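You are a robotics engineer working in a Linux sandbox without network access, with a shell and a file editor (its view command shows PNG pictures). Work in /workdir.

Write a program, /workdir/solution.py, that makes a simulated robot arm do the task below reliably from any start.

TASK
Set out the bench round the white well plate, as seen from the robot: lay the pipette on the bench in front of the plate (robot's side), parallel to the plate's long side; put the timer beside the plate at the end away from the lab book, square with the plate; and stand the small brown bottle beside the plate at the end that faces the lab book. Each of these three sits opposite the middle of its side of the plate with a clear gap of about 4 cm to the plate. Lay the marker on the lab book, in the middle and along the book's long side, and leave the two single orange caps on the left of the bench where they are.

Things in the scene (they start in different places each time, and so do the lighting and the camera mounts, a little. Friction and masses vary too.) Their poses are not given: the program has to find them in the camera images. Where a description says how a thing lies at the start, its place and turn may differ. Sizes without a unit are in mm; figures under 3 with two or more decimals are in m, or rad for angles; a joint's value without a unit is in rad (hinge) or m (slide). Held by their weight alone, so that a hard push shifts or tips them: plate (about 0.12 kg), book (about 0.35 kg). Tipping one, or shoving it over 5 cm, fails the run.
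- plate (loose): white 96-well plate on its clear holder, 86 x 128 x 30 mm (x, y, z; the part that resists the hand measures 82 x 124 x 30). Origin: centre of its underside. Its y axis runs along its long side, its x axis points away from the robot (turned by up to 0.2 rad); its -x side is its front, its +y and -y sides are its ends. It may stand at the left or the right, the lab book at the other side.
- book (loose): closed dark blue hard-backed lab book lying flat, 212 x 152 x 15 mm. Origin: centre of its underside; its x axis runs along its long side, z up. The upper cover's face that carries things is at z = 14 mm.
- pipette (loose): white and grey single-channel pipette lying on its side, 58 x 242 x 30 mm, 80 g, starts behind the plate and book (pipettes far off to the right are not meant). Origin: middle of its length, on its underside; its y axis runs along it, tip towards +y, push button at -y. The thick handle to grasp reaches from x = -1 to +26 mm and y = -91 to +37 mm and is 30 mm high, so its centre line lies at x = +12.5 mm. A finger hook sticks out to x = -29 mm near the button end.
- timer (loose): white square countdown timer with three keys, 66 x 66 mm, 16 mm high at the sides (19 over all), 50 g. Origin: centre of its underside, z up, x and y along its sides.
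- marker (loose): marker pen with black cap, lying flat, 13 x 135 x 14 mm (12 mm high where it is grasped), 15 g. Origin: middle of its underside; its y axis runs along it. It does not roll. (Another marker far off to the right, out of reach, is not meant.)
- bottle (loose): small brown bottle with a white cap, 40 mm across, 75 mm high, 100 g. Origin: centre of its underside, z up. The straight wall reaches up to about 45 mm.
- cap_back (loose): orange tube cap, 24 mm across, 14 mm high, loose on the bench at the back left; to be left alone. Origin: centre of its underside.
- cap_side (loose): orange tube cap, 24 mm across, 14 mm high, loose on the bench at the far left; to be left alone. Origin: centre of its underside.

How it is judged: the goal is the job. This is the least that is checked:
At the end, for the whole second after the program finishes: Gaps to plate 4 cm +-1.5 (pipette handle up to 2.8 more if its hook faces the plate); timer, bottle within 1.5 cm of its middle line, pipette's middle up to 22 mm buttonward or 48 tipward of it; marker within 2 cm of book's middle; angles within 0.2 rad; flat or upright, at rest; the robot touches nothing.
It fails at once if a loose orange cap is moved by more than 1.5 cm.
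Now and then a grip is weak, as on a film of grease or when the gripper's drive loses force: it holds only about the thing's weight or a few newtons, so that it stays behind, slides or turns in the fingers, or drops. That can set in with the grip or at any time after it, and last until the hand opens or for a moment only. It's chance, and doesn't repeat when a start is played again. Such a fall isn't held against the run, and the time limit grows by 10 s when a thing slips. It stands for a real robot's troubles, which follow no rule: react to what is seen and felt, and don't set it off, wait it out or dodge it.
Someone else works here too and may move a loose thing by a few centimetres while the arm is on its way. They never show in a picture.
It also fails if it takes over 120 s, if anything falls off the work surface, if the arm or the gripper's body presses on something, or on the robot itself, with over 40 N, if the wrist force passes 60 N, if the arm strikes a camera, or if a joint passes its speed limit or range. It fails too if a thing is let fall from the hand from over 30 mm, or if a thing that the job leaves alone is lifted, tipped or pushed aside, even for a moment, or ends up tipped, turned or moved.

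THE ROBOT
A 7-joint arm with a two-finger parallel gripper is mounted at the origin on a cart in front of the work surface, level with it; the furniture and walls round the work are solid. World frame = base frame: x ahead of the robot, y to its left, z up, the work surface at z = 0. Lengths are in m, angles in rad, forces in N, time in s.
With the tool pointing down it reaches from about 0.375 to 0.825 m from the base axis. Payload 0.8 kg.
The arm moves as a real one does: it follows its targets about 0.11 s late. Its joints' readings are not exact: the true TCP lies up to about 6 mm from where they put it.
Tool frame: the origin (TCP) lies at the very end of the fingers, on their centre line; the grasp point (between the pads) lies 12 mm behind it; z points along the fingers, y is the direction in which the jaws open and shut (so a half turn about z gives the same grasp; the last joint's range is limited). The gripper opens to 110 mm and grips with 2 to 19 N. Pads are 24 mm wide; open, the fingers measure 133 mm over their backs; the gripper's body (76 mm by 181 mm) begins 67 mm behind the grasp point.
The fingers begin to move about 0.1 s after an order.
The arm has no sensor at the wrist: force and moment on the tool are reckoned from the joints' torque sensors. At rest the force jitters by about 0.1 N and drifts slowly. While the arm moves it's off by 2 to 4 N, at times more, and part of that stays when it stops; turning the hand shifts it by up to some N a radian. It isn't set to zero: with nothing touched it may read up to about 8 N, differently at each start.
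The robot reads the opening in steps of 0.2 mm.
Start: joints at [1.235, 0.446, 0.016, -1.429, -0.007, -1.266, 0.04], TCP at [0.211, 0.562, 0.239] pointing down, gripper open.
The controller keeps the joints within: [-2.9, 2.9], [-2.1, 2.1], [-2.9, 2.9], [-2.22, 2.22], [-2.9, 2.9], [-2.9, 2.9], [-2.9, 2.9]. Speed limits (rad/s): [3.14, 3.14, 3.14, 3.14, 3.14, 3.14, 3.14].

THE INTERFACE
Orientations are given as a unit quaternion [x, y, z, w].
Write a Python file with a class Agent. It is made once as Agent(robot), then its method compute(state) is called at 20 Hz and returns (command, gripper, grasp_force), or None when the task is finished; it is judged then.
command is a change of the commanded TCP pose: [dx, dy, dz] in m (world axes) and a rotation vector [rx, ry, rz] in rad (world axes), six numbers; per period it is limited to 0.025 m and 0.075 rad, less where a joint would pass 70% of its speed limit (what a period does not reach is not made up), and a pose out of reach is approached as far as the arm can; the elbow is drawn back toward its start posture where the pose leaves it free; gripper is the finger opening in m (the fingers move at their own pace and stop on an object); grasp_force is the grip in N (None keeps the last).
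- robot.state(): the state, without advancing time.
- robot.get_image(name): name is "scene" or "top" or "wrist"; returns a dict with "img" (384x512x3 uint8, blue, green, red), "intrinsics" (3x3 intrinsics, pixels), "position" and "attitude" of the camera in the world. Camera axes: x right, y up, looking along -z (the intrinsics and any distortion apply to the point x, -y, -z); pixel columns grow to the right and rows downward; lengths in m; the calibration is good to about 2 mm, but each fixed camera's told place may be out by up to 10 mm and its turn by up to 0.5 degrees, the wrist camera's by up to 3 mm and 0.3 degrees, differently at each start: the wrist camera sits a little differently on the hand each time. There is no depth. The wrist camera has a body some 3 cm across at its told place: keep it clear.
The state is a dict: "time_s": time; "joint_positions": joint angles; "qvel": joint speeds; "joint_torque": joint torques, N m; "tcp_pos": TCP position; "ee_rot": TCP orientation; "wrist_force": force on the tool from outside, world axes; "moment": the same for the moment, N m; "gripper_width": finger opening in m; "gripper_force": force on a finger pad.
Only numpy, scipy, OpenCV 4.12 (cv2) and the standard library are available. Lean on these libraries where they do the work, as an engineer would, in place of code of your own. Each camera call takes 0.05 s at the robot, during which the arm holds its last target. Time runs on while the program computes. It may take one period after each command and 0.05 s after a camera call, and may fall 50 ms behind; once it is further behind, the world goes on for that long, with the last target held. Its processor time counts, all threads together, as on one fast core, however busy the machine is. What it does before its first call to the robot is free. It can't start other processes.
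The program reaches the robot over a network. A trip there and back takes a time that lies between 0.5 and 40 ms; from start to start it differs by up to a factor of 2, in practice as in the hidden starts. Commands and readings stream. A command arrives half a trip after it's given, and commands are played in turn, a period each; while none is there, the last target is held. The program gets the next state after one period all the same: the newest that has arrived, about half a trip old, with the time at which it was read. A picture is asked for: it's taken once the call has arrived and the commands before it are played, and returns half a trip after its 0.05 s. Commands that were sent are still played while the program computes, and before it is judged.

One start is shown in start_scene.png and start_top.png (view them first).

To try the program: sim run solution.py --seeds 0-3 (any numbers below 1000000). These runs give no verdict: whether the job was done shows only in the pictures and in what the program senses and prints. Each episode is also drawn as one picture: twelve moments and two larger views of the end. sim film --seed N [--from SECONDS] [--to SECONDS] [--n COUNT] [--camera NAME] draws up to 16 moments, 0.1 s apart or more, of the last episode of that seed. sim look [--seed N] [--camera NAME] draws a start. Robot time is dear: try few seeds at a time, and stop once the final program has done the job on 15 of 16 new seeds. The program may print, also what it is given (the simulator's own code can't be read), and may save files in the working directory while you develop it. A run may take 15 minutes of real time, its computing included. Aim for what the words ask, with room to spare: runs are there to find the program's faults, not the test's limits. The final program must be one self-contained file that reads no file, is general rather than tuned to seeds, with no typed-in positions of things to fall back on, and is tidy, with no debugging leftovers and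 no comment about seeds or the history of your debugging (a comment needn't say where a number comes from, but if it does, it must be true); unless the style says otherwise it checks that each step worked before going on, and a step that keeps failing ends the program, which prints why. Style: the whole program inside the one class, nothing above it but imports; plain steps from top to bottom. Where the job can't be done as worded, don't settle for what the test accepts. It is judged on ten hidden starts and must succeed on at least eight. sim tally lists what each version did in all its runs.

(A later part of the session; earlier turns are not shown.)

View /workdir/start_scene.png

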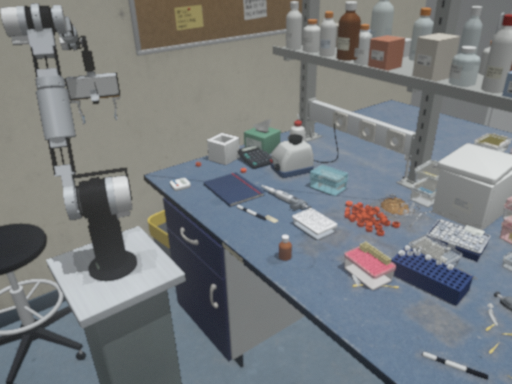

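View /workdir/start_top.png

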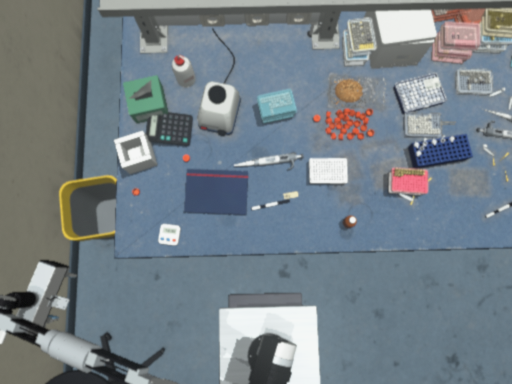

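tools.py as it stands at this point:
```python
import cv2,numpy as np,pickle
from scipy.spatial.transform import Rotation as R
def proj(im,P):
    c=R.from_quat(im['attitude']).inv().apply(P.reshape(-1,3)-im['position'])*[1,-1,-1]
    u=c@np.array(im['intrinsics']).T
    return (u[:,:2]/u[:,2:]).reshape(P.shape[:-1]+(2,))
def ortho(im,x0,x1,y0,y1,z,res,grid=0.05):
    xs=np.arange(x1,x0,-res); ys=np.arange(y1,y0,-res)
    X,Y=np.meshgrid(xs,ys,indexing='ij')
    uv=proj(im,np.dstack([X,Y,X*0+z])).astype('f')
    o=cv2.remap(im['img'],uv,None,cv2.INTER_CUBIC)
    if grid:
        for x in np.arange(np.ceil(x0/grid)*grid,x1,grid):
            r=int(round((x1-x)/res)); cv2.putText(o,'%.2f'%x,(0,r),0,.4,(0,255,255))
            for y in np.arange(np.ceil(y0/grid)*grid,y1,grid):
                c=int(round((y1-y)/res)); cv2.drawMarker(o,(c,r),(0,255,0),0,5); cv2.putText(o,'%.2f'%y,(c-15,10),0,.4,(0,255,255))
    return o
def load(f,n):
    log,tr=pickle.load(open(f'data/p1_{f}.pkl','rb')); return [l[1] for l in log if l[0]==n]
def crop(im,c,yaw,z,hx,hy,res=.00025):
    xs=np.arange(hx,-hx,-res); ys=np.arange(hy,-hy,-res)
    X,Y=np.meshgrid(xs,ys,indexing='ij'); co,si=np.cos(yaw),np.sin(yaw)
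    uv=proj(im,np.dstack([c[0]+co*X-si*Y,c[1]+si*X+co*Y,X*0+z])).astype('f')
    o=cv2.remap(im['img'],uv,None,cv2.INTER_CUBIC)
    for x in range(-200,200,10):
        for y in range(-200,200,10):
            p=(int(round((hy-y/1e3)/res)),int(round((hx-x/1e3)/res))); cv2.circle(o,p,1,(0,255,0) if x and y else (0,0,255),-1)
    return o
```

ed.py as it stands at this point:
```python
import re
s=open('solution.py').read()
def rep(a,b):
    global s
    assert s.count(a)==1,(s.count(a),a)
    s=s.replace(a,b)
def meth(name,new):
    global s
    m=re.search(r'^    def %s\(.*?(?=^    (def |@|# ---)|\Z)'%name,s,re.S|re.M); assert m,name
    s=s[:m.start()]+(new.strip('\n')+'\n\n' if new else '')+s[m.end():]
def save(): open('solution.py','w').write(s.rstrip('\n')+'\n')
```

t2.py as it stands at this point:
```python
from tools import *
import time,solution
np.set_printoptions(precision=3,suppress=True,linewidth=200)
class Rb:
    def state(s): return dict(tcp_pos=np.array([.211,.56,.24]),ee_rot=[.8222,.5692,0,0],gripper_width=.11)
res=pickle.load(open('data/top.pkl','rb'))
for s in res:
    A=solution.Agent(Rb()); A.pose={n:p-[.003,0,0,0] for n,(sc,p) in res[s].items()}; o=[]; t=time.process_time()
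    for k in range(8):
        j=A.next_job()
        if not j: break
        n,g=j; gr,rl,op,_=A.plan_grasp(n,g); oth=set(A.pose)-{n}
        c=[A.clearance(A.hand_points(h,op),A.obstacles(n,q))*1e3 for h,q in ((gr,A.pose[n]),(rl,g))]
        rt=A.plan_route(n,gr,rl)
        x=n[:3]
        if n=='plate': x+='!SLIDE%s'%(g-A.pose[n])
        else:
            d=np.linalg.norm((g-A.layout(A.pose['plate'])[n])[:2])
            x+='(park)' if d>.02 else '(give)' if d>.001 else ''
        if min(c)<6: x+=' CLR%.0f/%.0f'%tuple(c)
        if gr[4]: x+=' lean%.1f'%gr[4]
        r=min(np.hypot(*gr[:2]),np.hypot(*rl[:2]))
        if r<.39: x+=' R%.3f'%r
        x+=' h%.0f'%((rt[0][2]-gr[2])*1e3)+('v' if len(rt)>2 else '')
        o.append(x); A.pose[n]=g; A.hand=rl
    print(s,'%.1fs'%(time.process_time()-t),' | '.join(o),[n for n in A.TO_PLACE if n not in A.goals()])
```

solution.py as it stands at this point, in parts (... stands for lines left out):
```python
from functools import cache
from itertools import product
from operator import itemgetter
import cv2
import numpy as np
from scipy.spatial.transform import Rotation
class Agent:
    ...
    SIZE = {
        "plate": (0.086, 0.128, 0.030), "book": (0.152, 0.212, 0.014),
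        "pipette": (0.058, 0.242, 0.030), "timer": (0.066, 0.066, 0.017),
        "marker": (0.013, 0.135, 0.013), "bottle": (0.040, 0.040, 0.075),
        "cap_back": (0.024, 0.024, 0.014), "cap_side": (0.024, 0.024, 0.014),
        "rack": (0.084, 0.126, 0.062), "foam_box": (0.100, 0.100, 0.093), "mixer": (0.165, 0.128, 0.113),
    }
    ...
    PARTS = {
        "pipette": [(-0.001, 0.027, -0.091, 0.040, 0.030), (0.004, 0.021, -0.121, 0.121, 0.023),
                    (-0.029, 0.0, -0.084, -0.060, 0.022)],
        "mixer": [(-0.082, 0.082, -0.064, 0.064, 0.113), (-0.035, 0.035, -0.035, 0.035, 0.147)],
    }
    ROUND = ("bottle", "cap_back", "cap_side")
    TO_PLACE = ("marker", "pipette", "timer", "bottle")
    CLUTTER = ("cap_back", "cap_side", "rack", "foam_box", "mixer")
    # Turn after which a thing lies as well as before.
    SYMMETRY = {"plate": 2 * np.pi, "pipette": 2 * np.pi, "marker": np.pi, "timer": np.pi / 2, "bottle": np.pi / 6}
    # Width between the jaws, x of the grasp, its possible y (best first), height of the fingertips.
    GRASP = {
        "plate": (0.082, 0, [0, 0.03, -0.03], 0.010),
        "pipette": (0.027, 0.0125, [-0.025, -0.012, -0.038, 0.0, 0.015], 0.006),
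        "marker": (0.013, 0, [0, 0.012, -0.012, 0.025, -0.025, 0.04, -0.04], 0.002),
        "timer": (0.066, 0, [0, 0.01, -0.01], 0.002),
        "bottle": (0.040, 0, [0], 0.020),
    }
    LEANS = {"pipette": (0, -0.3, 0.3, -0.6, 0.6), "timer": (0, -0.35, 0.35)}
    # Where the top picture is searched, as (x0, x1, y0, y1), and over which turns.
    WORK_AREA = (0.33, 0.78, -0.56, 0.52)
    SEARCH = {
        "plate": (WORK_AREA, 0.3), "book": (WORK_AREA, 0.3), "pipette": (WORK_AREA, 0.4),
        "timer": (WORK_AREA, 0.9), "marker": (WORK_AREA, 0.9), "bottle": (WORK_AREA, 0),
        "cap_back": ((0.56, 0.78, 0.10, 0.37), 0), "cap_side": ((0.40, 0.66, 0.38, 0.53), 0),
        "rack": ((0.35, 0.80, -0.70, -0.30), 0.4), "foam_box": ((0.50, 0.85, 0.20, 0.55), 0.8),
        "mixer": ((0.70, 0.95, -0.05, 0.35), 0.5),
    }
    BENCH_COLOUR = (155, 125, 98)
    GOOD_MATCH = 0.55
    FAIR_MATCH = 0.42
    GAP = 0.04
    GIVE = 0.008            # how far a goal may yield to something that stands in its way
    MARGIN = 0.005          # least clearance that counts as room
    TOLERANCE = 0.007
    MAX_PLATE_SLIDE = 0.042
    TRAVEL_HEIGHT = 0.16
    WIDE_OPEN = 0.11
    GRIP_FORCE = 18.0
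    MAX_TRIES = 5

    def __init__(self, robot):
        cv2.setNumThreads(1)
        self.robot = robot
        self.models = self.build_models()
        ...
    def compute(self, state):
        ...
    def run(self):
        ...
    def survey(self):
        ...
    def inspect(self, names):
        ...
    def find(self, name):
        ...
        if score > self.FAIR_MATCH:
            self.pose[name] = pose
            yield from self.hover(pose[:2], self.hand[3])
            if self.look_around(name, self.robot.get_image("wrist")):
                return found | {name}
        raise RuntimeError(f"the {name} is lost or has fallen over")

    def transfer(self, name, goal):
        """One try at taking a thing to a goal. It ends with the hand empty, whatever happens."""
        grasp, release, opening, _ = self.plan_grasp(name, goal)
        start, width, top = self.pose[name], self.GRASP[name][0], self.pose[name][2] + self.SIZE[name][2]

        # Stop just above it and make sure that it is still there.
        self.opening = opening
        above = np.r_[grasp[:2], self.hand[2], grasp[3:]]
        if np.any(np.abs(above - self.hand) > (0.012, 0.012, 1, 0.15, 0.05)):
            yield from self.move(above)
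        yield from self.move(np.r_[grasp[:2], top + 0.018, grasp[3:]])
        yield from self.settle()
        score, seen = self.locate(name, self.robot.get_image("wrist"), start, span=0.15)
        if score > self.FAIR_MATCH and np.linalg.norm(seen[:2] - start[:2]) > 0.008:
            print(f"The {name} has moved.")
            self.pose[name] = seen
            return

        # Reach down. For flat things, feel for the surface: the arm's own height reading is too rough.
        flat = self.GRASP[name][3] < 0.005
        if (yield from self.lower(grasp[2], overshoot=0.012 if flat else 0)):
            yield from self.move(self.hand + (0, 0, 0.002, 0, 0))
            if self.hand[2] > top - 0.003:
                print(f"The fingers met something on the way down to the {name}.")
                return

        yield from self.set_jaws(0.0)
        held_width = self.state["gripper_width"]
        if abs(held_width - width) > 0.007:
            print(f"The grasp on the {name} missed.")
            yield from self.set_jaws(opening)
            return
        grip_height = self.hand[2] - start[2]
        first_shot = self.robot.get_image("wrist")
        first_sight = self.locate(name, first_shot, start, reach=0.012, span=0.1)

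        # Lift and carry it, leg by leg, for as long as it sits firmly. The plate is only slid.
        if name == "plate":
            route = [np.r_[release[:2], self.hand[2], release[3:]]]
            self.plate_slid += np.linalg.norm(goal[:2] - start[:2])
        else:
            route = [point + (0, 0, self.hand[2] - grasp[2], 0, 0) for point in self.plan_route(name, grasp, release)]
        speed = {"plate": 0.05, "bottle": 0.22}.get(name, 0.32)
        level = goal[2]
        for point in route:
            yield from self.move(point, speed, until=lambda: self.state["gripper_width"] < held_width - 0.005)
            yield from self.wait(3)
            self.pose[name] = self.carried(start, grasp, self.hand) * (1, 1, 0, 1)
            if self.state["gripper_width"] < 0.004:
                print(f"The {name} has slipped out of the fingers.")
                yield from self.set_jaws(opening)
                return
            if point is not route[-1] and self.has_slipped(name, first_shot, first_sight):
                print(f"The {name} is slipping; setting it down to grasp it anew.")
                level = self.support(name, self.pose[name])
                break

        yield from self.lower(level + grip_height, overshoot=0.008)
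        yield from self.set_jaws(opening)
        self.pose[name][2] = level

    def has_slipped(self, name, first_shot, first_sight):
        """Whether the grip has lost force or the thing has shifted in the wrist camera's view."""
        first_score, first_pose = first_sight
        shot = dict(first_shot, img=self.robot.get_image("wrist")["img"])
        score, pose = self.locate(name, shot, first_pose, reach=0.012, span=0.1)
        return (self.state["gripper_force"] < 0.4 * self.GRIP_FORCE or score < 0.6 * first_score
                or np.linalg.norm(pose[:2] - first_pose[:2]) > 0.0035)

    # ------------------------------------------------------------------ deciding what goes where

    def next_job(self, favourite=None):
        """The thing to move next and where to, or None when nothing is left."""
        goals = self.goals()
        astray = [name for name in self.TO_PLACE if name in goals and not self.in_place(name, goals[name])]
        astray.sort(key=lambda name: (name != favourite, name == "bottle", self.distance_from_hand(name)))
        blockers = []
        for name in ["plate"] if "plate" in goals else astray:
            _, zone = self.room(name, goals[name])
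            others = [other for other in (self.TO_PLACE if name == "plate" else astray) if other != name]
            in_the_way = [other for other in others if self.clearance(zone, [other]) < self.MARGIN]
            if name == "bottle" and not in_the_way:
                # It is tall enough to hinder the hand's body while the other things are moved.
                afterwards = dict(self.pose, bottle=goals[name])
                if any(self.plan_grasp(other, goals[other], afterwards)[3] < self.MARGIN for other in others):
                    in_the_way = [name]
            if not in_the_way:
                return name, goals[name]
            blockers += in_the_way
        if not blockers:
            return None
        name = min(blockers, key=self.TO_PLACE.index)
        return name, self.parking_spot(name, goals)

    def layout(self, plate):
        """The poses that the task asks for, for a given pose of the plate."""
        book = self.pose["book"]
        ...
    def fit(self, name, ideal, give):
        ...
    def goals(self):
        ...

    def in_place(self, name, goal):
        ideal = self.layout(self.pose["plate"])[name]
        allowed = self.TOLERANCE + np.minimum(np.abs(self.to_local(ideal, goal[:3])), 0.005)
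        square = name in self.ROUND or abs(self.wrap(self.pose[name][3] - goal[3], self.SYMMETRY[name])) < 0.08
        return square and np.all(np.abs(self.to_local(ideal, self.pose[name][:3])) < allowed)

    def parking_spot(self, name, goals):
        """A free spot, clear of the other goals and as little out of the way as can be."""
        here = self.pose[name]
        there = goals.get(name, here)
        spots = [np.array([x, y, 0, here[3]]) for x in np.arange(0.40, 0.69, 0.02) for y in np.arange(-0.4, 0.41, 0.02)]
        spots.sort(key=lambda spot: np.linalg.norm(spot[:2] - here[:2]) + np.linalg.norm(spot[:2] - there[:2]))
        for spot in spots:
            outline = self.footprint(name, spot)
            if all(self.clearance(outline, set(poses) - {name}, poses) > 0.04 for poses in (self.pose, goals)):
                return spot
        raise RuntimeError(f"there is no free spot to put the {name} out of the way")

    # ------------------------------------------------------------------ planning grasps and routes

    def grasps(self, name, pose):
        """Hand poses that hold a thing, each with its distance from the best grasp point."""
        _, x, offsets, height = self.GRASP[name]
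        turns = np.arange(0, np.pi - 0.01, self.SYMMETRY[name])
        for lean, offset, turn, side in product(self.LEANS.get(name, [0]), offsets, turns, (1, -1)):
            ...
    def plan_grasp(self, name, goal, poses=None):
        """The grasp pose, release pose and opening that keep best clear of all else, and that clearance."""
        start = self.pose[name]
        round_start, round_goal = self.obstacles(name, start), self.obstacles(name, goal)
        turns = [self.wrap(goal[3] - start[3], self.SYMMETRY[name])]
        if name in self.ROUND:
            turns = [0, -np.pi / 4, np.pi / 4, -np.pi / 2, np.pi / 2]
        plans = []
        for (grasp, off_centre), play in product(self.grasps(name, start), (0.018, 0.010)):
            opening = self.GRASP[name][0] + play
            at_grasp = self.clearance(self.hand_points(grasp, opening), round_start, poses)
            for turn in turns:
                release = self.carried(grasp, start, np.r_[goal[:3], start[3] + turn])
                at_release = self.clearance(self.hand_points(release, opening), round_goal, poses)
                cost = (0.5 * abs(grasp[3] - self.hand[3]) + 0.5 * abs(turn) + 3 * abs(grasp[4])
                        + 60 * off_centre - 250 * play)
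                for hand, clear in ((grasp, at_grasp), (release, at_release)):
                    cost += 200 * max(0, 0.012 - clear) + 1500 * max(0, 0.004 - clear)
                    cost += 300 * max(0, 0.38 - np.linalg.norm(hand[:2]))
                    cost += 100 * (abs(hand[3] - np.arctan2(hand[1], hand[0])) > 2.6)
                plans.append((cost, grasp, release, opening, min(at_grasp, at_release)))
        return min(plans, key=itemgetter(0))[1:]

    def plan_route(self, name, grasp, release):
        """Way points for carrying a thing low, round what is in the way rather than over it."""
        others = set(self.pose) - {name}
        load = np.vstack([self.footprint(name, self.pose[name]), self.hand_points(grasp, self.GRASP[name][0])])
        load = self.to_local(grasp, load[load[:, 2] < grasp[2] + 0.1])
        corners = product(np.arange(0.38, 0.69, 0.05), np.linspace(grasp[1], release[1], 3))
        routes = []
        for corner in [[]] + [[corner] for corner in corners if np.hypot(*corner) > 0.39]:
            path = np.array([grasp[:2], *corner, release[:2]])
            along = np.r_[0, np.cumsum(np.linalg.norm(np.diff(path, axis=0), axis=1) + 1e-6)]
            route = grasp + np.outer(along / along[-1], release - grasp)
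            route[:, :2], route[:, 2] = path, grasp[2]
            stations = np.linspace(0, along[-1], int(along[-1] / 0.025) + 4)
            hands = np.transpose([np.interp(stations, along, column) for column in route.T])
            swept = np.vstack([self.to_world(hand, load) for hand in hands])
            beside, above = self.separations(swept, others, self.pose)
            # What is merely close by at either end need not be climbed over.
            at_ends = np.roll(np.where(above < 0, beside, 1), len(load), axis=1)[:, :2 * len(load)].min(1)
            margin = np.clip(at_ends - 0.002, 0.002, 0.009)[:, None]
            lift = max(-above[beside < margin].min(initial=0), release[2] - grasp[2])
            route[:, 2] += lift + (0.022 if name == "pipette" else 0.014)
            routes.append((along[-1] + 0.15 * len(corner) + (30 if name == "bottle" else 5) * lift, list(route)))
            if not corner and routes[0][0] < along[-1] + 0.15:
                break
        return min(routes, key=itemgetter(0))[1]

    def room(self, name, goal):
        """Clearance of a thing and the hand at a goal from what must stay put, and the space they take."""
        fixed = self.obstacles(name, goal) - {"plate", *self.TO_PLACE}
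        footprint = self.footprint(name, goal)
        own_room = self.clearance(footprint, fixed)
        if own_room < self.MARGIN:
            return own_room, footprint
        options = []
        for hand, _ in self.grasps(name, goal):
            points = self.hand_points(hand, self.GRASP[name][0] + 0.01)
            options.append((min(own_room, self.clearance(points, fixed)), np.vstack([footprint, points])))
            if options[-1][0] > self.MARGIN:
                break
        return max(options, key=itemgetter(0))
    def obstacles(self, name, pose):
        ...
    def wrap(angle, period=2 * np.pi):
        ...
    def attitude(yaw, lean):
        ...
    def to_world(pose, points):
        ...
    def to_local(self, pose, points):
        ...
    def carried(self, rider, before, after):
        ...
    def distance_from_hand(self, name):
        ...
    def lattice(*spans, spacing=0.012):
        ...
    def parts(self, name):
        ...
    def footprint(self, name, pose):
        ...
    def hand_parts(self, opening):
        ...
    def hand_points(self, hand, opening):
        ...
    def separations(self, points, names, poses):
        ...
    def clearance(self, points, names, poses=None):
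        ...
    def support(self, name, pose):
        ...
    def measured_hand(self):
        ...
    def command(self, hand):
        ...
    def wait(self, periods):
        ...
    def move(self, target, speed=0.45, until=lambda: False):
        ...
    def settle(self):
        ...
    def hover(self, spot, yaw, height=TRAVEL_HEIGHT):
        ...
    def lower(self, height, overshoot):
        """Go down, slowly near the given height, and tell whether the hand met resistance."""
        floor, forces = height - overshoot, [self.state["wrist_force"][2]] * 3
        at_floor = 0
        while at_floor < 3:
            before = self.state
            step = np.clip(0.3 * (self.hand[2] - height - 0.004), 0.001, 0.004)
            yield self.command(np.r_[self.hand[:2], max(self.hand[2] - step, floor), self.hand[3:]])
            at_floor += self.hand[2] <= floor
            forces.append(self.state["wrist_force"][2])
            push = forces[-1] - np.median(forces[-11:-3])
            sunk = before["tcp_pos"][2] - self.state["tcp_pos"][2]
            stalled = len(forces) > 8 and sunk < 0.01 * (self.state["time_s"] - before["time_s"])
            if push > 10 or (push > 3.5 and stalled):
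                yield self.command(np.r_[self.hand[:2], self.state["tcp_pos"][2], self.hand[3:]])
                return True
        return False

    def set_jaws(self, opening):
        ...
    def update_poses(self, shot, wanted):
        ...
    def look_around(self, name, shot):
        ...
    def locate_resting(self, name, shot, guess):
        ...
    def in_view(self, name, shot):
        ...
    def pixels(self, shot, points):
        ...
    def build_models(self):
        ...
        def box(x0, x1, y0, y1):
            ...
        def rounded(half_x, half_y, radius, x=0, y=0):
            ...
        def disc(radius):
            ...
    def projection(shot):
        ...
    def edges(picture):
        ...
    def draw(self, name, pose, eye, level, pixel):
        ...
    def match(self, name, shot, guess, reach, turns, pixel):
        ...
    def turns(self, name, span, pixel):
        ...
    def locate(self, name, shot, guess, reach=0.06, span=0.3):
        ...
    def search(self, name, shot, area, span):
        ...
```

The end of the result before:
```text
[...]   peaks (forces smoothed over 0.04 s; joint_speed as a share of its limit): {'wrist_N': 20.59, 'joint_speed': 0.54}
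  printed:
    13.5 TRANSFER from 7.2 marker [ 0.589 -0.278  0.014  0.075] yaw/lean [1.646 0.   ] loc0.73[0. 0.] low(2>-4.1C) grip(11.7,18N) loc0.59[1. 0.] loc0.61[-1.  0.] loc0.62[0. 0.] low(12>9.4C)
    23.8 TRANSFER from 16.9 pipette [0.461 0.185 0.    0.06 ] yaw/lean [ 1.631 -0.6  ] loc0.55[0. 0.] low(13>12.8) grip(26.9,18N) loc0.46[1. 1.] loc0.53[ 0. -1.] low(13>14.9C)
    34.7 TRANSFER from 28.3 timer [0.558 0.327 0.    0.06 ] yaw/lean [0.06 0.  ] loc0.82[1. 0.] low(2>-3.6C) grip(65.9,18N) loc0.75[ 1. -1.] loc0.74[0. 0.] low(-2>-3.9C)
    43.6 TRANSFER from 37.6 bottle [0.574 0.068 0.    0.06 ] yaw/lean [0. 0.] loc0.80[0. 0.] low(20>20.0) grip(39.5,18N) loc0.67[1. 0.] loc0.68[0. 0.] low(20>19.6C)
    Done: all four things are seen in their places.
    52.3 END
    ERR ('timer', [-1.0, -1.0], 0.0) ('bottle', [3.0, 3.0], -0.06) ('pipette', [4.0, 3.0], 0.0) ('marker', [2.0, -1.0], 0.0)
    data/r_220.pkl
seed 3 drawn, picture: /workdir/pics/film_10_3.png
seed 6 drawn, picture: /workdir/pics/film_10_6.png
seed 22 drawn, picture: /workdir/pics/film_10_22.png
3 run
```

```bash
cd /workdir; cat > tr.py <<'E'
import sys
from tools import *
np.set_printoptions(precision=1,suppress=True,linewidth=200)
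shots,tr=pickle.load(open(f'data/r_{sys.argv[1]}.pkl','rb')); a,b=map(float,sys.argv[2:4]); k=int(sys.argv[4]) if len(sys.argv)>4 else 1
for h,o,st in tr[::k]:
    if a<=st['time_s']<=b: print('%.2f'%st['time_s'],'%.1f'%(h[2]*1e3),st['tcp_pos']*1e3,st['wrist_force'],'%.1f %.1f'%(st['gripper_width']*1e3,st['gripper_force']))
ims=[im['img'] for t,n,im in shots if a<=t<=b+1.5][:9]; ims+=[ims[0]*0]*(-len(ims)%3)
cv2.imwrite('a.png',np.vstack([np.hstack(ims[i:i+3]) for i in range(0,len(ims),3)]))
E
python3 tr.py 35571 10.4 11.6 2; python3 tr.py 35571 42.9 45.4
```

View /workdir/a.png

View /workdir/pics/film_10_6.png

```text
10.41 -0.3 [ 417.2 -340.1   -1.5] [-0.3  0.4 -2. ] 11.7 18.0
10.51 9.2 [ 417.  -340.     0.1] [-0.8  0.2 -0.5] 11.7 18.0
10.61 21.1 [ 415.6 -338.9    7.3] [ 1.3  0.5 -1.7] 11.7 18.0
10.71 26.4 [ 414.3 -337.9   18. ] [ 1.2 -1.1 -1.8] 11.7 18.0
10.81 26.4 [ 415.3 -338.7   25.4] [ 0.7 -0.7 -0.4] 11.7 18.0
10.97 26.4 [ 416.1 -339.6   27.1] [ 0.2  1.2 -0. ] 11.7 18.0
11.07 26.4 [ 416.9 -339.6   27.3] [ 0.4  0.4 -0.5] 11.7 10.1
11.18 26.4 [ 421.6 -335.9   27.8] [-0.2 -0.6  0.1] 11.8 1.1
11.28 26.4 [ 433.6 -325.    28.8] [ 0.1 -0.7 -1.3] 4.6 0.0
11.38 26.4 [ 449.8 -309.3   29. ] [1.4 0.5 0.6] 0.6 0.0
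11.47 26.4 [ 455.3 -303.2   28.3] [-0.5  0.3 -2.1] 0.5 0.0
11.57 26.4 [ 455.1 -303.    27.8] [-0.9  0.3 -1.2] 2.1 0.0
42.94 25.1 [525.9 310.1  28. ] [-0.3 -1.9  0.4] 58.0 0.0
42.99 24.1 [526.1 310.2  27. ] [ 0.8 -2.   0.2] 58.0 0.0
43.04 23.1 [526.2 310.3  26.1] [ 0.1 -2.2 -0.5] 58.0 0.0
43.09 22.1 [526.3 310.4  25.3] [ 1.3 -1.2 -0.2] 58.0 0.0
43.14 21.1 [526.3 310.4  24.4] [ 1.7 -1.1  1.4] 58.0 0.0
43.19 20.1 [526.3 310.4  23.4] [ 0.8 -0.4  1.7] 58.0 0.0
43.24 20.0 [526.3 310.4  22.4] [ 0.7 -1.2  3.2] 58.0 0.0
43.29 20.0 [526.2 310.3  21.4] [ 0.7 -0.7  3.7] 58.0 0.0
43.34 20.0 [526.1 310.3  20.9] [-0.4 -1.   2.5] 58.0 0.0
43.39 20.0 [526.1 310.3  20.7] [ 0.2 -1.3  2.5] 58.0 0.0
43.44 20.0 [526.1 310.3  20.7] [ 0.3 -1.3  2.4] 58.0 0.0
43.49 20.0 [526.1 310.2  20.7] [ 0.2 -1.3  2.5] 56.4 0.0
43.54 20.0 [526.1 310.2  20.7] [ 0.2 -1.   2.6] 51.4 0.0
43.59 20.0 [526.1 310.2  20.7] [ 0.1 -1.1  2.5] 44.9 0.0
43.64 20.0 [526.1 310.2  20.7] [-0.2 -1.4  2. ] 39.5 18.0
43.69 20.0 [526.  310.2  20.7] [ 0.1 -1.5  1.5] 39.5 18.0
43.74 20.0 [526.  310.2  20.7] [-0.1 -1.4  1.5] 39.5 18.0
43.86 21.3 [526.  310.1  20.7] [-0.6 -1.1  2.3] 39.5 8.7
43.91 25.1 [526.  310.1  20.7] [-0.2 -1.   2.2] 39.5 8.0
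43.96 31.0 [525.4 309.8  20.7] [ 0.4 -1.1  2.1] 39.5 7.9
44.01 38.2 [523.9 309.   21.5] [ 0.4 -0.2 -1.3] 39.5 7.9
44.06 45.8 [522.5 308.1  25. ] [-0.6 -1.  -0.7] 39.5 7.9
44.11 53.0 [521.6 307.5  30.9] [ 0.6  0.  -3.7] 39.3 7.9
44.16 58.9 [522.2 307.7  39.1] [ 0.8 -2.1  1. ] 37.1 7.9
44.21 62.7 [524.  308.4  48.1] [ 0.3 -0.1 -0.5] 24.6 0.0
44.26 62.7 [525.2 309.3  55.6] [ 1.9 -1.8 -0.2] 19.8 7.9
44.31 62.7 [525.9 310.   60.7] [ 3.4 -0.9  0.3] 19.6 7.9
44.36 62.7 [526.1 310.3  63. ] [ 1.5 -0.7 -0.3] 19.4 7.9
44.48 58.7 [525.7 310.4  63.4] [ 0.3 -1.6 -0.9] 19.4 7.9
44.52 54.7 [525.8 310.4  63.4] [-0.3 -1.8 -0.7] 19.4 7.9
44.58 50.7 [527.  310.9  62.8] [-0.7 -1.   0.1] 19.4 7.9
44.62 46.7 [528.2 311.4  60.7] [ 0.8 -0.2  0.1] 19.6 7.9
44.67 42.7 [529.3 311.9  57.4] [ 0.9 -1.   1.4] 19.6 7.9
44.73 38.7 [530.  312.3  53.3] [ 1.2 -1.2  1.9] 19.8 7.9
44.77 34.7 [529.8 312.1  48.7] [ 1.2 -1.5 12.1] 19.9 11.7
44.83 48.7 [530.9 312.   46. ] [ 0.7 -1.9 13.9] 25.9 8.3
44.88 48.7 [531.  311.9  45.2] [-0.5 -0.7 11.5] 27.8 7.6
44.92 48.7 [529.7 311.8  47. ] [ 0.1  0.5 11.6] 23.7 7.9
44.98 48.7 [528.4 311.3  48.3] [-0.7 -1.3 -0.5] 23.5 0.0
45.02 48.7 [527.9 311.   48.3] [-0.6 -0.3 -0.8] 28.6 0.0
45.08 48.7 [527.7 310.8  48.3] [-0.1 -0.5 -0.7] 35.1 0.0
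45.12 48.7 [527.4 310.7  48.2] [ 0.4 -0.8 -1.2] 41.9 0.0
45.17 48.7 [527.1 310.5  48. ] [ 1.  -1.  -0.8] 48.8 0.0
45.23 48.7 [526.7 310.3  47.9] [ 1.6 -1.3 -1. ] 54.7 0.0
45.27 48.7 [526.5 310.2  47.9] [ 1.7 -0.3 -1.2] 56.9 0.0
45.33 48.7 [526.4 310.2  48.1] [ 1.3 -0.2 -1.3] 57.5 0.0
45.38 48.7 [526.3 310.3  48.4] [ 1.6  0.5 -0.9] 57.8 0.0
```

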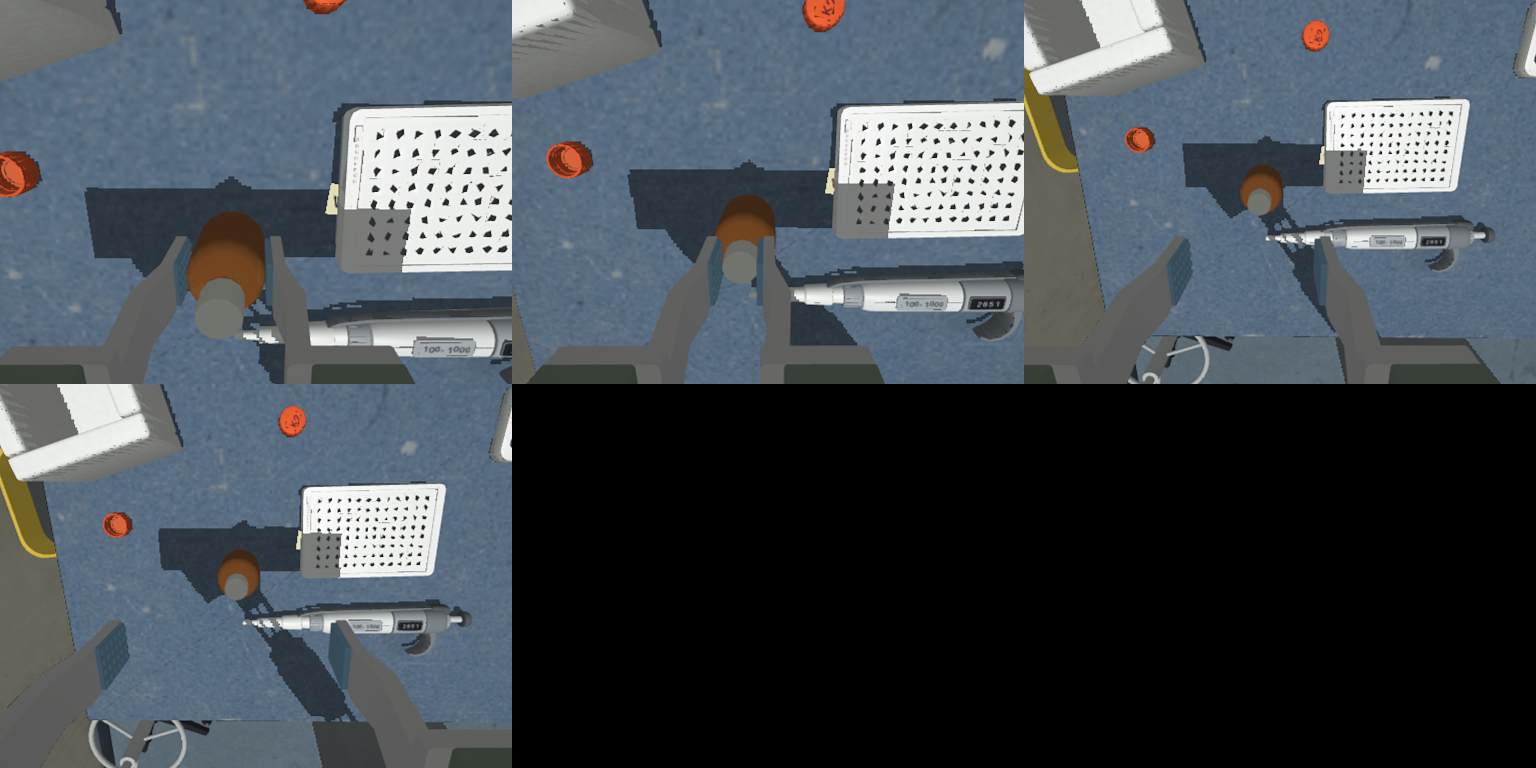

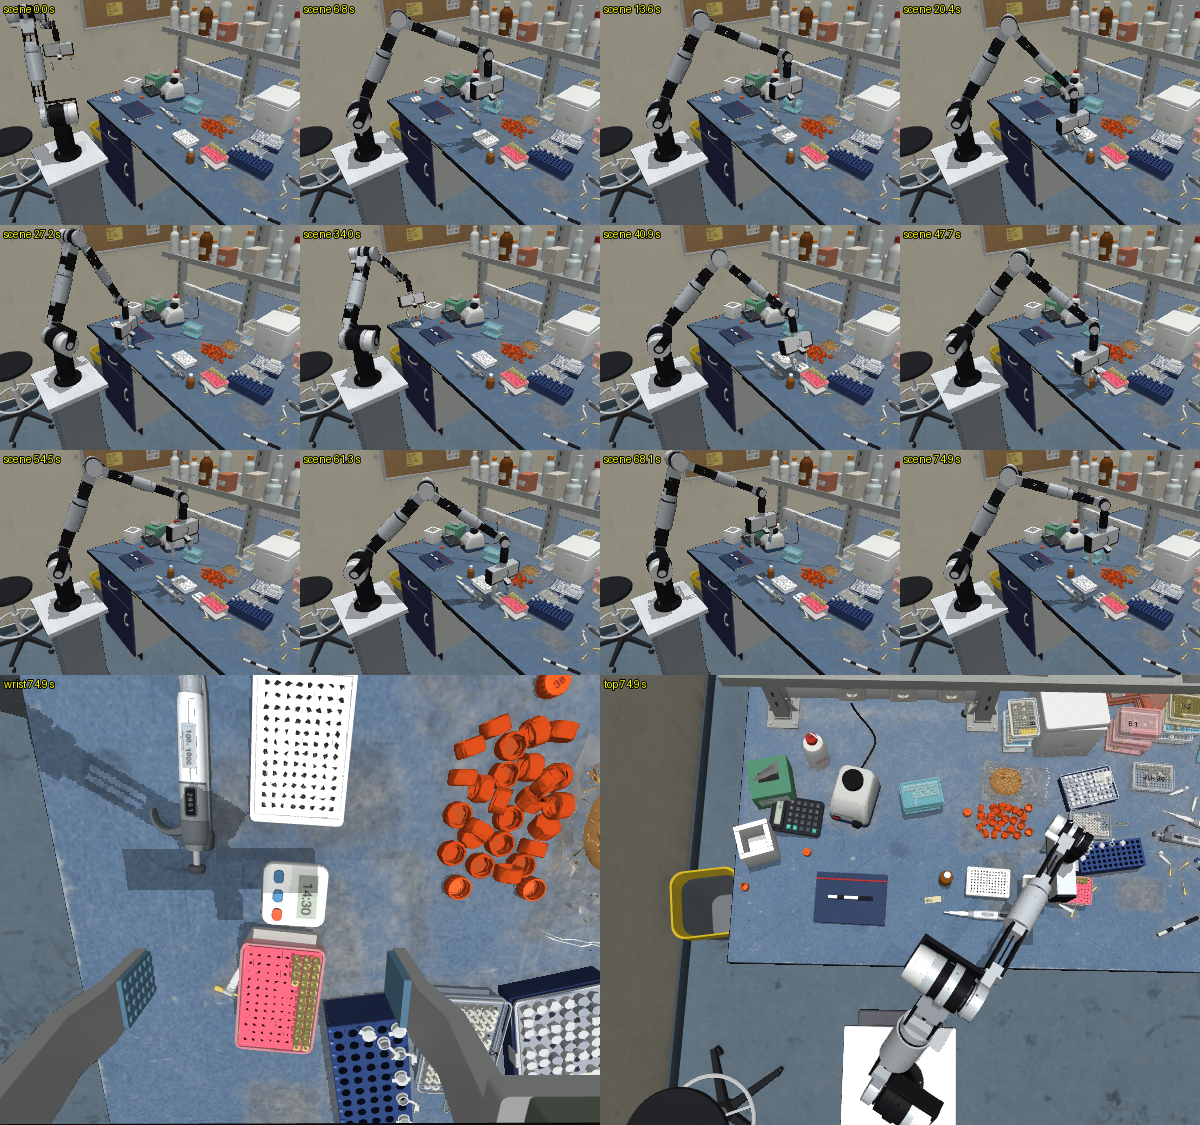

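```bash
cd /workdir; python3 - <<'E'
from ed import *
meth('transfer','''
    def transfer(self, name, goal):
        """One try at taking a thing to a goal. It ends with the hand empty, whatever happens."""
        grasp, release, opening, _ = self.plan_grasp(name, goal)
        route = [release] if name == "plate" else self.plan_route(name, grasp, release)
        if (yield from self.pick(name, grasp, opening)):
            start = self.pose[name]
            felt_offset = (0, 0, self.hand[2] - grasp[2], 0, 0)
            yield from self.carry(name, [point + felt_offset for point in route], goal[2])
            if name == "plate":
                self.plate_slid += np.linalg.norm(self.pose[name][:2] - start[:2])
        yield from self.set_jaws(opening)

    def pick(self, name, grasp, opening):
        """Close the jaws on a thing, and tell whether they hold it."""
        expected = self.pose[name]
        top = expected[2] + self.SIZE[name][2]
        width, _, _, tip_height = self.GRASP[name]

        # Stop just above it and make sure that it is still there.
        self.opening = opening
        yield from self.move(np.r_[grasp[:2], self.hand[2], grasp[3:]])
        yield from self.move(np.r_[grasp[:2], max(top + 0.018, 0.045), grasp[3:]])
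        yield from self.settle()
        score, seen = self.locate(name, self.robot.get_image("wrist"), expected, span=0.15)
        if score > self.FAIR_MATCH and np.linalg.norm(seen[:2] - expected[:2]) > 0.008:
            print(f"The {name} has moved.")
            self.pose[name] = seen
            return False

        # Reach down. For flat things, feel for the surface: the arm's own height reading is too rough.
        if (yield from self.lower(grasp[2], overshoot=0.012 if tip_height < 0.005 else 0)):
            yield from self.move(self.hand + (0, 0, 0.002, 0, 0))
            if self.hand[2] > top + 0.01:
                print(f"The fingers met something on the way down to the {name}.")
                return False

        yield from self.set_jaws(0.0)
        if abs(self.state["gripper_width"] - width) > 0.007:
            print(f"The grasp on the {name} missed.")
            return False
        return True

    def carry(self, name, route, level):
        """Take the held thing along a route and lower it to rest at a level, or sooner if it slips."""
        start, grasp, held_width = self.pose[name], self.hand, self.state["gripper_width"]
        grip_height = grasp[2] - start[2]
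        first_shot = self.robot.get_image("wrist")
        first_score, first_pose = self.locate(name, first_shot, start, reach=0.012, span=0.1)

        def spot_below():
            return self.carried(start, grasp, self.hand) * (1, 1, 0, 1)

        def losing():
            return self.state["gripper_width"] < held_width - 0.005

        def weak():
            return self.state["gripper_force"] < 0.7 * self.GRIP_FORCE

        def shifted():
            # While the thing sits firmly it stays put in the wrist picture.
            shot = dict(first_shot, img=self.robot.get_image("wrist")["img"])
            score, pose = self.locate(name, shot, first_pose, reach=0.012, span=0.1)
            return score < 0.6 * first_score or np.linalg.norm(pose[:2] - first_pose[:2]) > 0.0035

        def can_set_down():
            spot = spot_below()
            hand = np.r_[self.hand[:2], grip_height, self.hand[3:]]
            space = np.vstack([self.footprint(name, spot), self.hand_points(hand, held_width + 0.02)])
            return (np.linalg.norm(spot[:2] - start[:2]) < 0.003
                    or self.clearance(space, self.obstacles(name, spot)) > self.MARGIN)

        def must_stop():
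            return losing() or (weak() and can_set_down())

        for point in route:
            yield from self.move(point, self.CARRY_SPEED[name], until=must_stop)
            stopped = not np.allclose(self.hand, point)
            yield from self.wait(4)
            self.pose[name] = spot_below()
            if self.state["gripper_width"] < 0.004:
                print(f"The {name} has slipped out of the fingers.")
                return
            if stopped or losing() or ((weak() or shifted()) and (point is route[-1] or can_set_down())):
                print(f"The {name} is slipping; setting it down.")
                drop = self.hand[2] - grip_height - self.support(name, self.pose[name])
                yield from self.lower(self.hand[2] - max(drop - 0.04, 0), overshoot=min(drop, 0.04) + 0.003)
                return
        yield from self.lower(level + grip_height, overshoot=0.008)
        self.pose[name][2] = level
''')
meth('has_slipped','')
rep("    GRIP_FORCE =",'''    CARRY_SPEED = {"plate": 0.04, "pipette": 0.18, "marker": 0.25, "timer": 0.25, "bottle": 0.12}
    GRIP_FORCE =''')
meth('move','''
    def move(self, target, speed=0.4, until=lambda: False):
        """Go straight to a hand pose, ramping the speed up and down."""
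        start = self.hand
        length, angle = np.linalg.norm(target[:3] - start[:3]), np.linalg.norm(target[3:] - start[3:])
        ramp = min(1.4 * np.sqrt(length + 0.1 * angle), 0.4) + 0.01
        duration = max(length / speed, angle / 1.2, ramp) + ramp
        times = np.linspace(0, duration, int(duration * 20) + 3)[1:-1]
        pace = np.minimum(np.minimum(times, duration - times), ramp)
        for share in np.cumsum(pace) / pace.sum():
            if until():
                return
            yield self.command(start + (target - start) * share)
''')
meth('plan_route','''
    def plan_route(self, name, grasp, release):
        """Way points for carrying a thing low, round what is in the way rather than over it."""
        load = np.vstack([self.footprint(name, self.pose[name]), self.hand_points(grasp, self.GRASP[name][0])])
        load = self.to_local(grasp, load[load[:, 2] < grasp[2] + 0.1])
        detours = [[]]
        for x, shares in product(np.arange(0.37, 0.69, 0.035), ([0], [0.5], [1], [0, 1], [0.3, 1], [0, 0.7])):
            detours.append([(x, grasp[1] + share * (release[1] - grasp[1])) for share in shares])
        best_cost, best_route = np.inf, None
        for corners in detours:
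            path = np.array([grasp[:2], *corners, release[:2]])
            along = np.r_[0, np.cumsum(np.linalg.norm(np.diff(path, axis=0), axis=1) + 1e-6)]
            cost = along[-1] + 0.1 * len(corners)
            if cost > best_cost:
                continue
            route = grasp + np.outer(along / along[-1], release - grasp)
            route[:, :2], route[:, 2] = path, grasp[2]
            stations = np.union1d(along, np.arange(0, along[-1], 0.02))
            hands = np.transpose([np.interp(stations, along, column) for column in route.T])
            swept = np.vstack([self.to_world(hand, load) for hand in hands])
            if corners and (np.linalg.norm(hands[:, :2], axis=1).min() < self.INNER_REACH
                            or swept[swept[:, 2] < 0.05, 0].max() > self.CLUTTERED_BEYOND):
                continue

            # Rise above all that the load passes over, but not what is merely close by at either end.
            beside, above = self.separations(swept, set(self.pose) - {name}, self.pose)
            at_ends = np.where(above < 0, beside, 1)[:, np.r_[-len(load):len(load)]].min(1)
            margin = np.clip(at_ends - 0.002, 0.002, 0.012)[:, None]
            lift = max(-above[beside < margin].min(initial=0), release[2] - grasp[2])
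            route[:, 2] += lift + (0.022 if name == "pipette" else 0.014)
            cost += (50 if name == "bottle" else 12) * lift
            if cost < best_cost:
                best_cost, best_route = cost, list(route)
        return best_route
''')
rep("    TRAVEL_HEIGHT =","""    INNER_REACH = 0.38
    CLUTTERED_BEYOND = 0.71  # detours and parking keep off the back of the bench
    TRAVEL_HEIGHT =""")
rep("max(0, 0.38 - np","max(0, self.INNER_REACH - np")
meth('parking_spot','''
    def parking_spot(self, name, goals):
        """A free spot, clear of the other goals and as little out of the way as can be."""
        here = self.pose[name]
        there = goals.get(name, here)
        grid = product(np.arange(0.40, self.CLUTTERED_BEYOND - 0.06, 0.02), np.arange(-0.42, 0.43, 0.02))
        spots = [np.array([x, y, 0, here[3]]) for x, y in grid]
        spots.sort(key=lambda spot: np.linalg.norm(spot[:2] - here[:2]) + np.linalg.norm(spot[:2] - there[:2]))
        for distance, spot in product((0.085, 0.04) if name == "bottle" else (0.04, 0.025), spots):
            outline = self.footprint(name, spot)
            if all(self.clearance(outline, set(poses) - {name}, poses) > distance for poses in (self.pose, goals)):
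                return spot
        raise RuntimeError(f"there is no free spot to put the {name} out of the way")
''')
rep("[-0.025, -0.012, -0.038, 0.0, 0.015]","[-0.025, -0.012, -0.036, -0.045, 0.0, 0.015]")
rep("(0, -0.3, 0.3, -0.6, 0.6)","(0, -0.3, 0.3, -0.6, 0.6, -0.8, 0.8)")
rep("0.001, 0.004)","0.001, 0.003)")
rep("""                for hand, clear in (""","""                if name == "bottle":
                    # Jaws that face along the bench keep it upright if it sinks and drags on the way.
                    cost += 0.8 * (abs(grasp[3]) + abs(release[3]))
                for hand, clear in (""")
rep("TOLERANCE = 0.007","TOLERANCE = 0.008"); rep("goal[:3])), 0.005)","goal[:3])), 0.004)")
save()
E
python3 t2.py
cat solution.py dbg_tail.py > dbg.py
cat dbg.py - > edge.py <<'E'

Dbg=Agent
class Agent(Dbg):
    done=()
    def transfer(s,name,goal):
        if name not in s.done and name in ('marker','pipette','timer'):
            s.done+=(name,); P,B=s.pose['plate'],s.pose['book']
            goal={'marker':np.r_[s.to_world(B,(-.09,0,.014)),B[3]+.9],
                  'timer':np.r_[s.to_world(P,(-.052,0,.03)),P[3]+.3],
                  'pipette':np.r_[s.to_world(P,(-.02,.11,.03)),P[3]+.1]}[name]
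            print('EDGE',name)
        yield from super().transfer(name,goal)
E
sim run edge.py --seeds 10
```

```text
0 0.3s tim h14v | mar h28 | pip h52 | bot h17v []
1 0.3s tim h14 | mar h28 | pip lean-0.3 h52 | bot h14v []
2 0.5s mar h28 | pip h52v | bot CLR11/6 h14v | tim h44v []
3 0.5s pip h52 | mar h28 | tim(park) h44v | bot h28v | tim h14v []
4 0.3s mar h28 | tim h14v | pip h52 | bot h14v []
5 0.5s mar h28 | pip h52 | tim(give) lean-0.3 h44 | bot h37v []
6 0.4s pla!SLIDE[0.021 0.036 0.    0.   ] h14 | pip h36v | mar h28 | tim lean0.3 h44 | bot h44 []
7 0.4s tim CLR51/6 h44 | mar h28 | bot h14v | pip h97 []
8 0.4s pla!SLIDE[0.016 0.028 0.    0.   ] h14 | tim CLR32/6 h44 | mar h28 | bot h14v | pip h97 []
9 0.3s mar h31 | tim h14v | pip h52 | bot h14v []
10 0.4s tim h44 | mar h28 | pip h52 | bot h37 []
11 0.5s tim h44v | mar h44 | pip h52v | bot h14 []
12 0.3s mar h31 | tim h14v | pip h52 | bot h28v []
13 0.4s mar h31v | pip h52 | tim lean-0.3 h44 | bot h14v []
14 0.4s tim h44 | pip h52 | mar h28 | bot h44 []
15 0.4s mar h28 | tim(give) h44 | pip h52 | bot h44 []
16 0.3s mar h28 | tim h14v | pip h52 | bot h37v []
17 0.4s pla!SLIDE[0.042 0.    0.    0.   ] h14 | pip(give) h36v | tim(give) h44v | mar h28 | bot h37v []
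18 0.4s tim(give) lean-0.3 h14v | pip h52 | mar h28 | bot h28 []
19 0.2s tim h14 | pip h52 | mar h28 | bot h14 []
20 0.4s tim h14 | mar h28 | bot(park) h14 | pip lean-0.8 h52 | bot h14 []
21 0.3s tim h27v | mar h28 | pip h52 | bot h14v []
22 0.2s tim h14 | pip lean-0.6 h52 | mar h28v | bot h14 []
23 0.3s mar h28 | tim h14v | pip lean-0.3 h52v | bot h14 []
24 0.5s mar h28 | tim h44 | bot(park) h14v | pip lean0.8 h97 | bot h14 []
25 0.3s mar h28 | pip h22v | tim(give) h76 | bot h14v []
26 0.4s pla!SLIDE[0.011 0.019 0.    0.   ] h14 | mar h28 | pip h52 | tim h44 | bot h44 []
27 0.4s tim h14 | mar h28 | pip h52 | bot h28v []
28 0.4s tim h27v | mar h28 | pip h52 | bot h14v []
29 0.4s tim(give) h44v | mar h28v | pip lean0.8 h52 | bot h14 []
30 0.3s mar h28 | pip h52 | tim h14v | bot h14v []
31 0.6s mar h44v | tim h44v | bot h14 | pip h49v []
32 0.4s pip h52 | mar h28 | bot h28v | tim h44v []
33 0.4s pla!SLIDE[-0.01   0.006  0.     0.   ] h14 | mar h28 | pip R0.390 h52 | tim h44 | bot h28v []
34 0.5s tim(give) CLR67/6 h44v | mar h28 | bot h14v | pip h97 []
35 0.3s tim h14 | pip h52 | mar h28 | bot h14 []
36 0.4s tim h44 | mar h28v | pip h52 | bot h28 []
37 0.4s tim h44 | pip h52 | mar h28 | bot h31v []
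38 0.5s tim h44 | mar h28v | pip h52 | bot h14v []
39 0.2s tim h14 | pip lean-0.3 h52 | mar h28 | bot h14 []
40 0.3s tim h14 | mar h28 | bot h14 | pip h97 []
41 0.4s mar h28 | pip h52 | tim h44 | bot h31v []
42 0.4s tim h44 | mar h28 | pip h52 | bot h44 []
43 0.4s mar h28 | pip h52 | tim h14v | bot h28v []
44 0.3s mar h28 | tim h14v | pip h52 | bot h14 []
45 0.3s mar h28 | tim h14v | pip h52 | bot h14v []
46 0.5s mar h28 | pip h52 | bot h44 | tim(give) h76v []
47 0.6s tim(park) h44 | pla!SLIDE[-0.028  0.016  0.     0.   ] h14 | tim h44v | mar h28 | pip h52 | bot h14v []
48 0.3s mar h28 | pip h52 | tim h14 | bot h14v []
49 0.4s mar h28 | pip h52 | tim h37v | bot h28v []
50 0.4s pla!SLIDE[0.    0.042 0.    0.   ] h14 | mar h28 | pip h52 | tim h44 | bot h37v []
51 0.4s mar h44 | tim h44 | pip h52 | bot h14v []
52 0.4s mar h28 | tim h44 | pip h135 | bot h44 []
53 0.5s mar h28v | tim h44v | bot h14 | pip h97 []
54 0.4s mar h44 | tim h44v | pip h52 | bot h14 []
55 0.4s mar h28 | tim CLR20/5 h44 | pip h52 | bot h31v []
56 0.3s mar h28 | pip h52 | tim h14 | bot h14v []
57 0.5s tim h44 | pip h52 | mar h28 | bot h31v []
58 0.4s tim h44 | pip h52 | mar h28 | bot h31v []
59 0.4s pla!SLIDE[0.    0.022 0.    0.   ] h14 | mar h28 | pip h52 | tim h14 | bot h14v []
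seed 10: ran (64.1 s, 9.06 s of it while the program computed)
  peaks (forces smoothed over 0.04 s; joint_speed as a share of its limit): {'wrist_N': 19.28, 'joint_speed': 0.34}
  printed:
    3.8 find book [0.548 0.089 0.    0.075] book 0.84 cap_b 0.86
    5.9 find plate [ 0.542 -0.239  0.    -0.16 ] plate 0.80 bottl 0.81
    7.7 find marker [ 0.391 -0.371  0.    -0.45 ] marke 0.84
    EDGE marker
    The marker is slipping; setting it down.
    12.4 TRANSFER from 7.7 marker [0.458 0.082 0.014 0.975] yaw/lean [1.121 0.   ] loc0.82[0. 0.] low(2>-3.6C) grip(11.7,18N) loc0.63[-2.  1.] low(-1>-4.6)
    13.4 find marker [ 0.39 -0.37  0.   -0.45] marke 0.85
    13.8 find marker [ 0.39 -0.37  0.   -0.45] marke 0.85
    22.1 TRANSFER from 13.8 marker [0.548 0.089 0.014 0.075] yaw/lean [1.646 0.   ] loc0.82[ 0. -1.] low(2>-3.7C) grip(11.7,18N) loc0.63[-2.  0.] loc0.63[0. 0.] loc0.61[0. 1.] low(12>10.3C)
    23.1 find marker [0.548 0.088 0.014 0.075] marke 0.85
    24.5 find pipette [0.687 0.016 0.    0.02 ] pipet 0.71 marke 0.79
    EDGE pipette
    31.8 TRANSFER from 24.5 pipette [ 0.54  -0.128  0.03  -0.06 ] yaw/lean [1.511 0.   ] loc0.62[0. 2.] low(6>6.0) grip(26.9,18N) loc0.49[-2. -4.] loc0.47[0. 0.] loc0.35[0. 0.] low(36>37.3C)
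    32.8 find pipette [ 0.538 -0.117  0.    -0.035] pipet 0.49 bottl 0.79 pipet 0.49
    34.3 find pipette [ 0.538 -0.117  0.    -0.035] pipet 0.52 bottl 0.79 pipet 0.52
    The pipette is slipping; setting it down.
    42.1 TRANSFER from 34.3 pipette [ 0.434 -0.222  0.    -0.16 ] yaw/lean [1.536 0.   ] loc0.47[-1. -7.] low(6>6.0) grip(27.0,18N) loc0.43[-3. -4.] loc0.40[-1. -5.] low(46>6.4C)
    43.1 find pipette [ 0.536 -0.117  0.    -0.035] pipet 0.51 bottl 0.79 pipet 0.51
    44.3 find pipette [ 0.536 -0.117  0.    -0.035] pipet 0.51 bottl 0.79 pipet 0.51
    The pipette has moved.
    46.6 TRANSFER from 44.3 pipette [ 0.434 -0.222  0.    -0.16 ] yaw/lean [1.536 0.   ] loc0.46[ -1. -11.]
    47.7 find pipette [ 0.536 -0.117  0.    -0.035] pipet 0.51 bottl 0.79 pipet 0.51
    48.7 find pipette [ 0.536 -0.117  0.    -0.035] pipet 0.51 bottl 0.79 pipet 0.51
    The pipette has moved.
    51.0 TRANSFER from 48.7 pipette [ 0.434 -0.222  0.    -0.16 ] yaw/lean [1.536 0.   ] loc0.46[ -1. -11.]
    52.1 find pipette [ 0.536 -0.117  0.    -0.035] pipet 0.51 bottl 0.79 pipet 0.51
    53.2 find pipette [ 0.536 -0.117  0.    -0.035] pipet 0.51 bottl 0.79 pipet 0.51
    The pipette is slipping; setting it down.
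    60.9 TRANSFER from 53.2 pipette [ 0.434 -0.222  0.    -0.16 ] yaw/lean [1.536 0.   ] loc0.46[ 0. -2.] low(6>6.0) grip(27.0,18N) loc0.41[-3. -4.] loc0.39[-1. -5.] low(46>6.5C)
    62.0 find pipette [ 0.534 -0.117  0.    -0.035] pipet 0.50 bottl 0.80 pipet 0.50
    Stopped: the pipette is not in its place after 5 tries.
    62.0 END
    ERR ('timer', [-142.0, 735.0], -0.37) ('bottle', [-142.0, 3.0], 0.16) ('pipette', [81.0, 120.0], 0.12) ('marker', [4.0, -0.0], 0.02)
    data/r_89455.pkl
seed 10 drawn, picture: /workdir/pics/film_11_10.png
1 run
```

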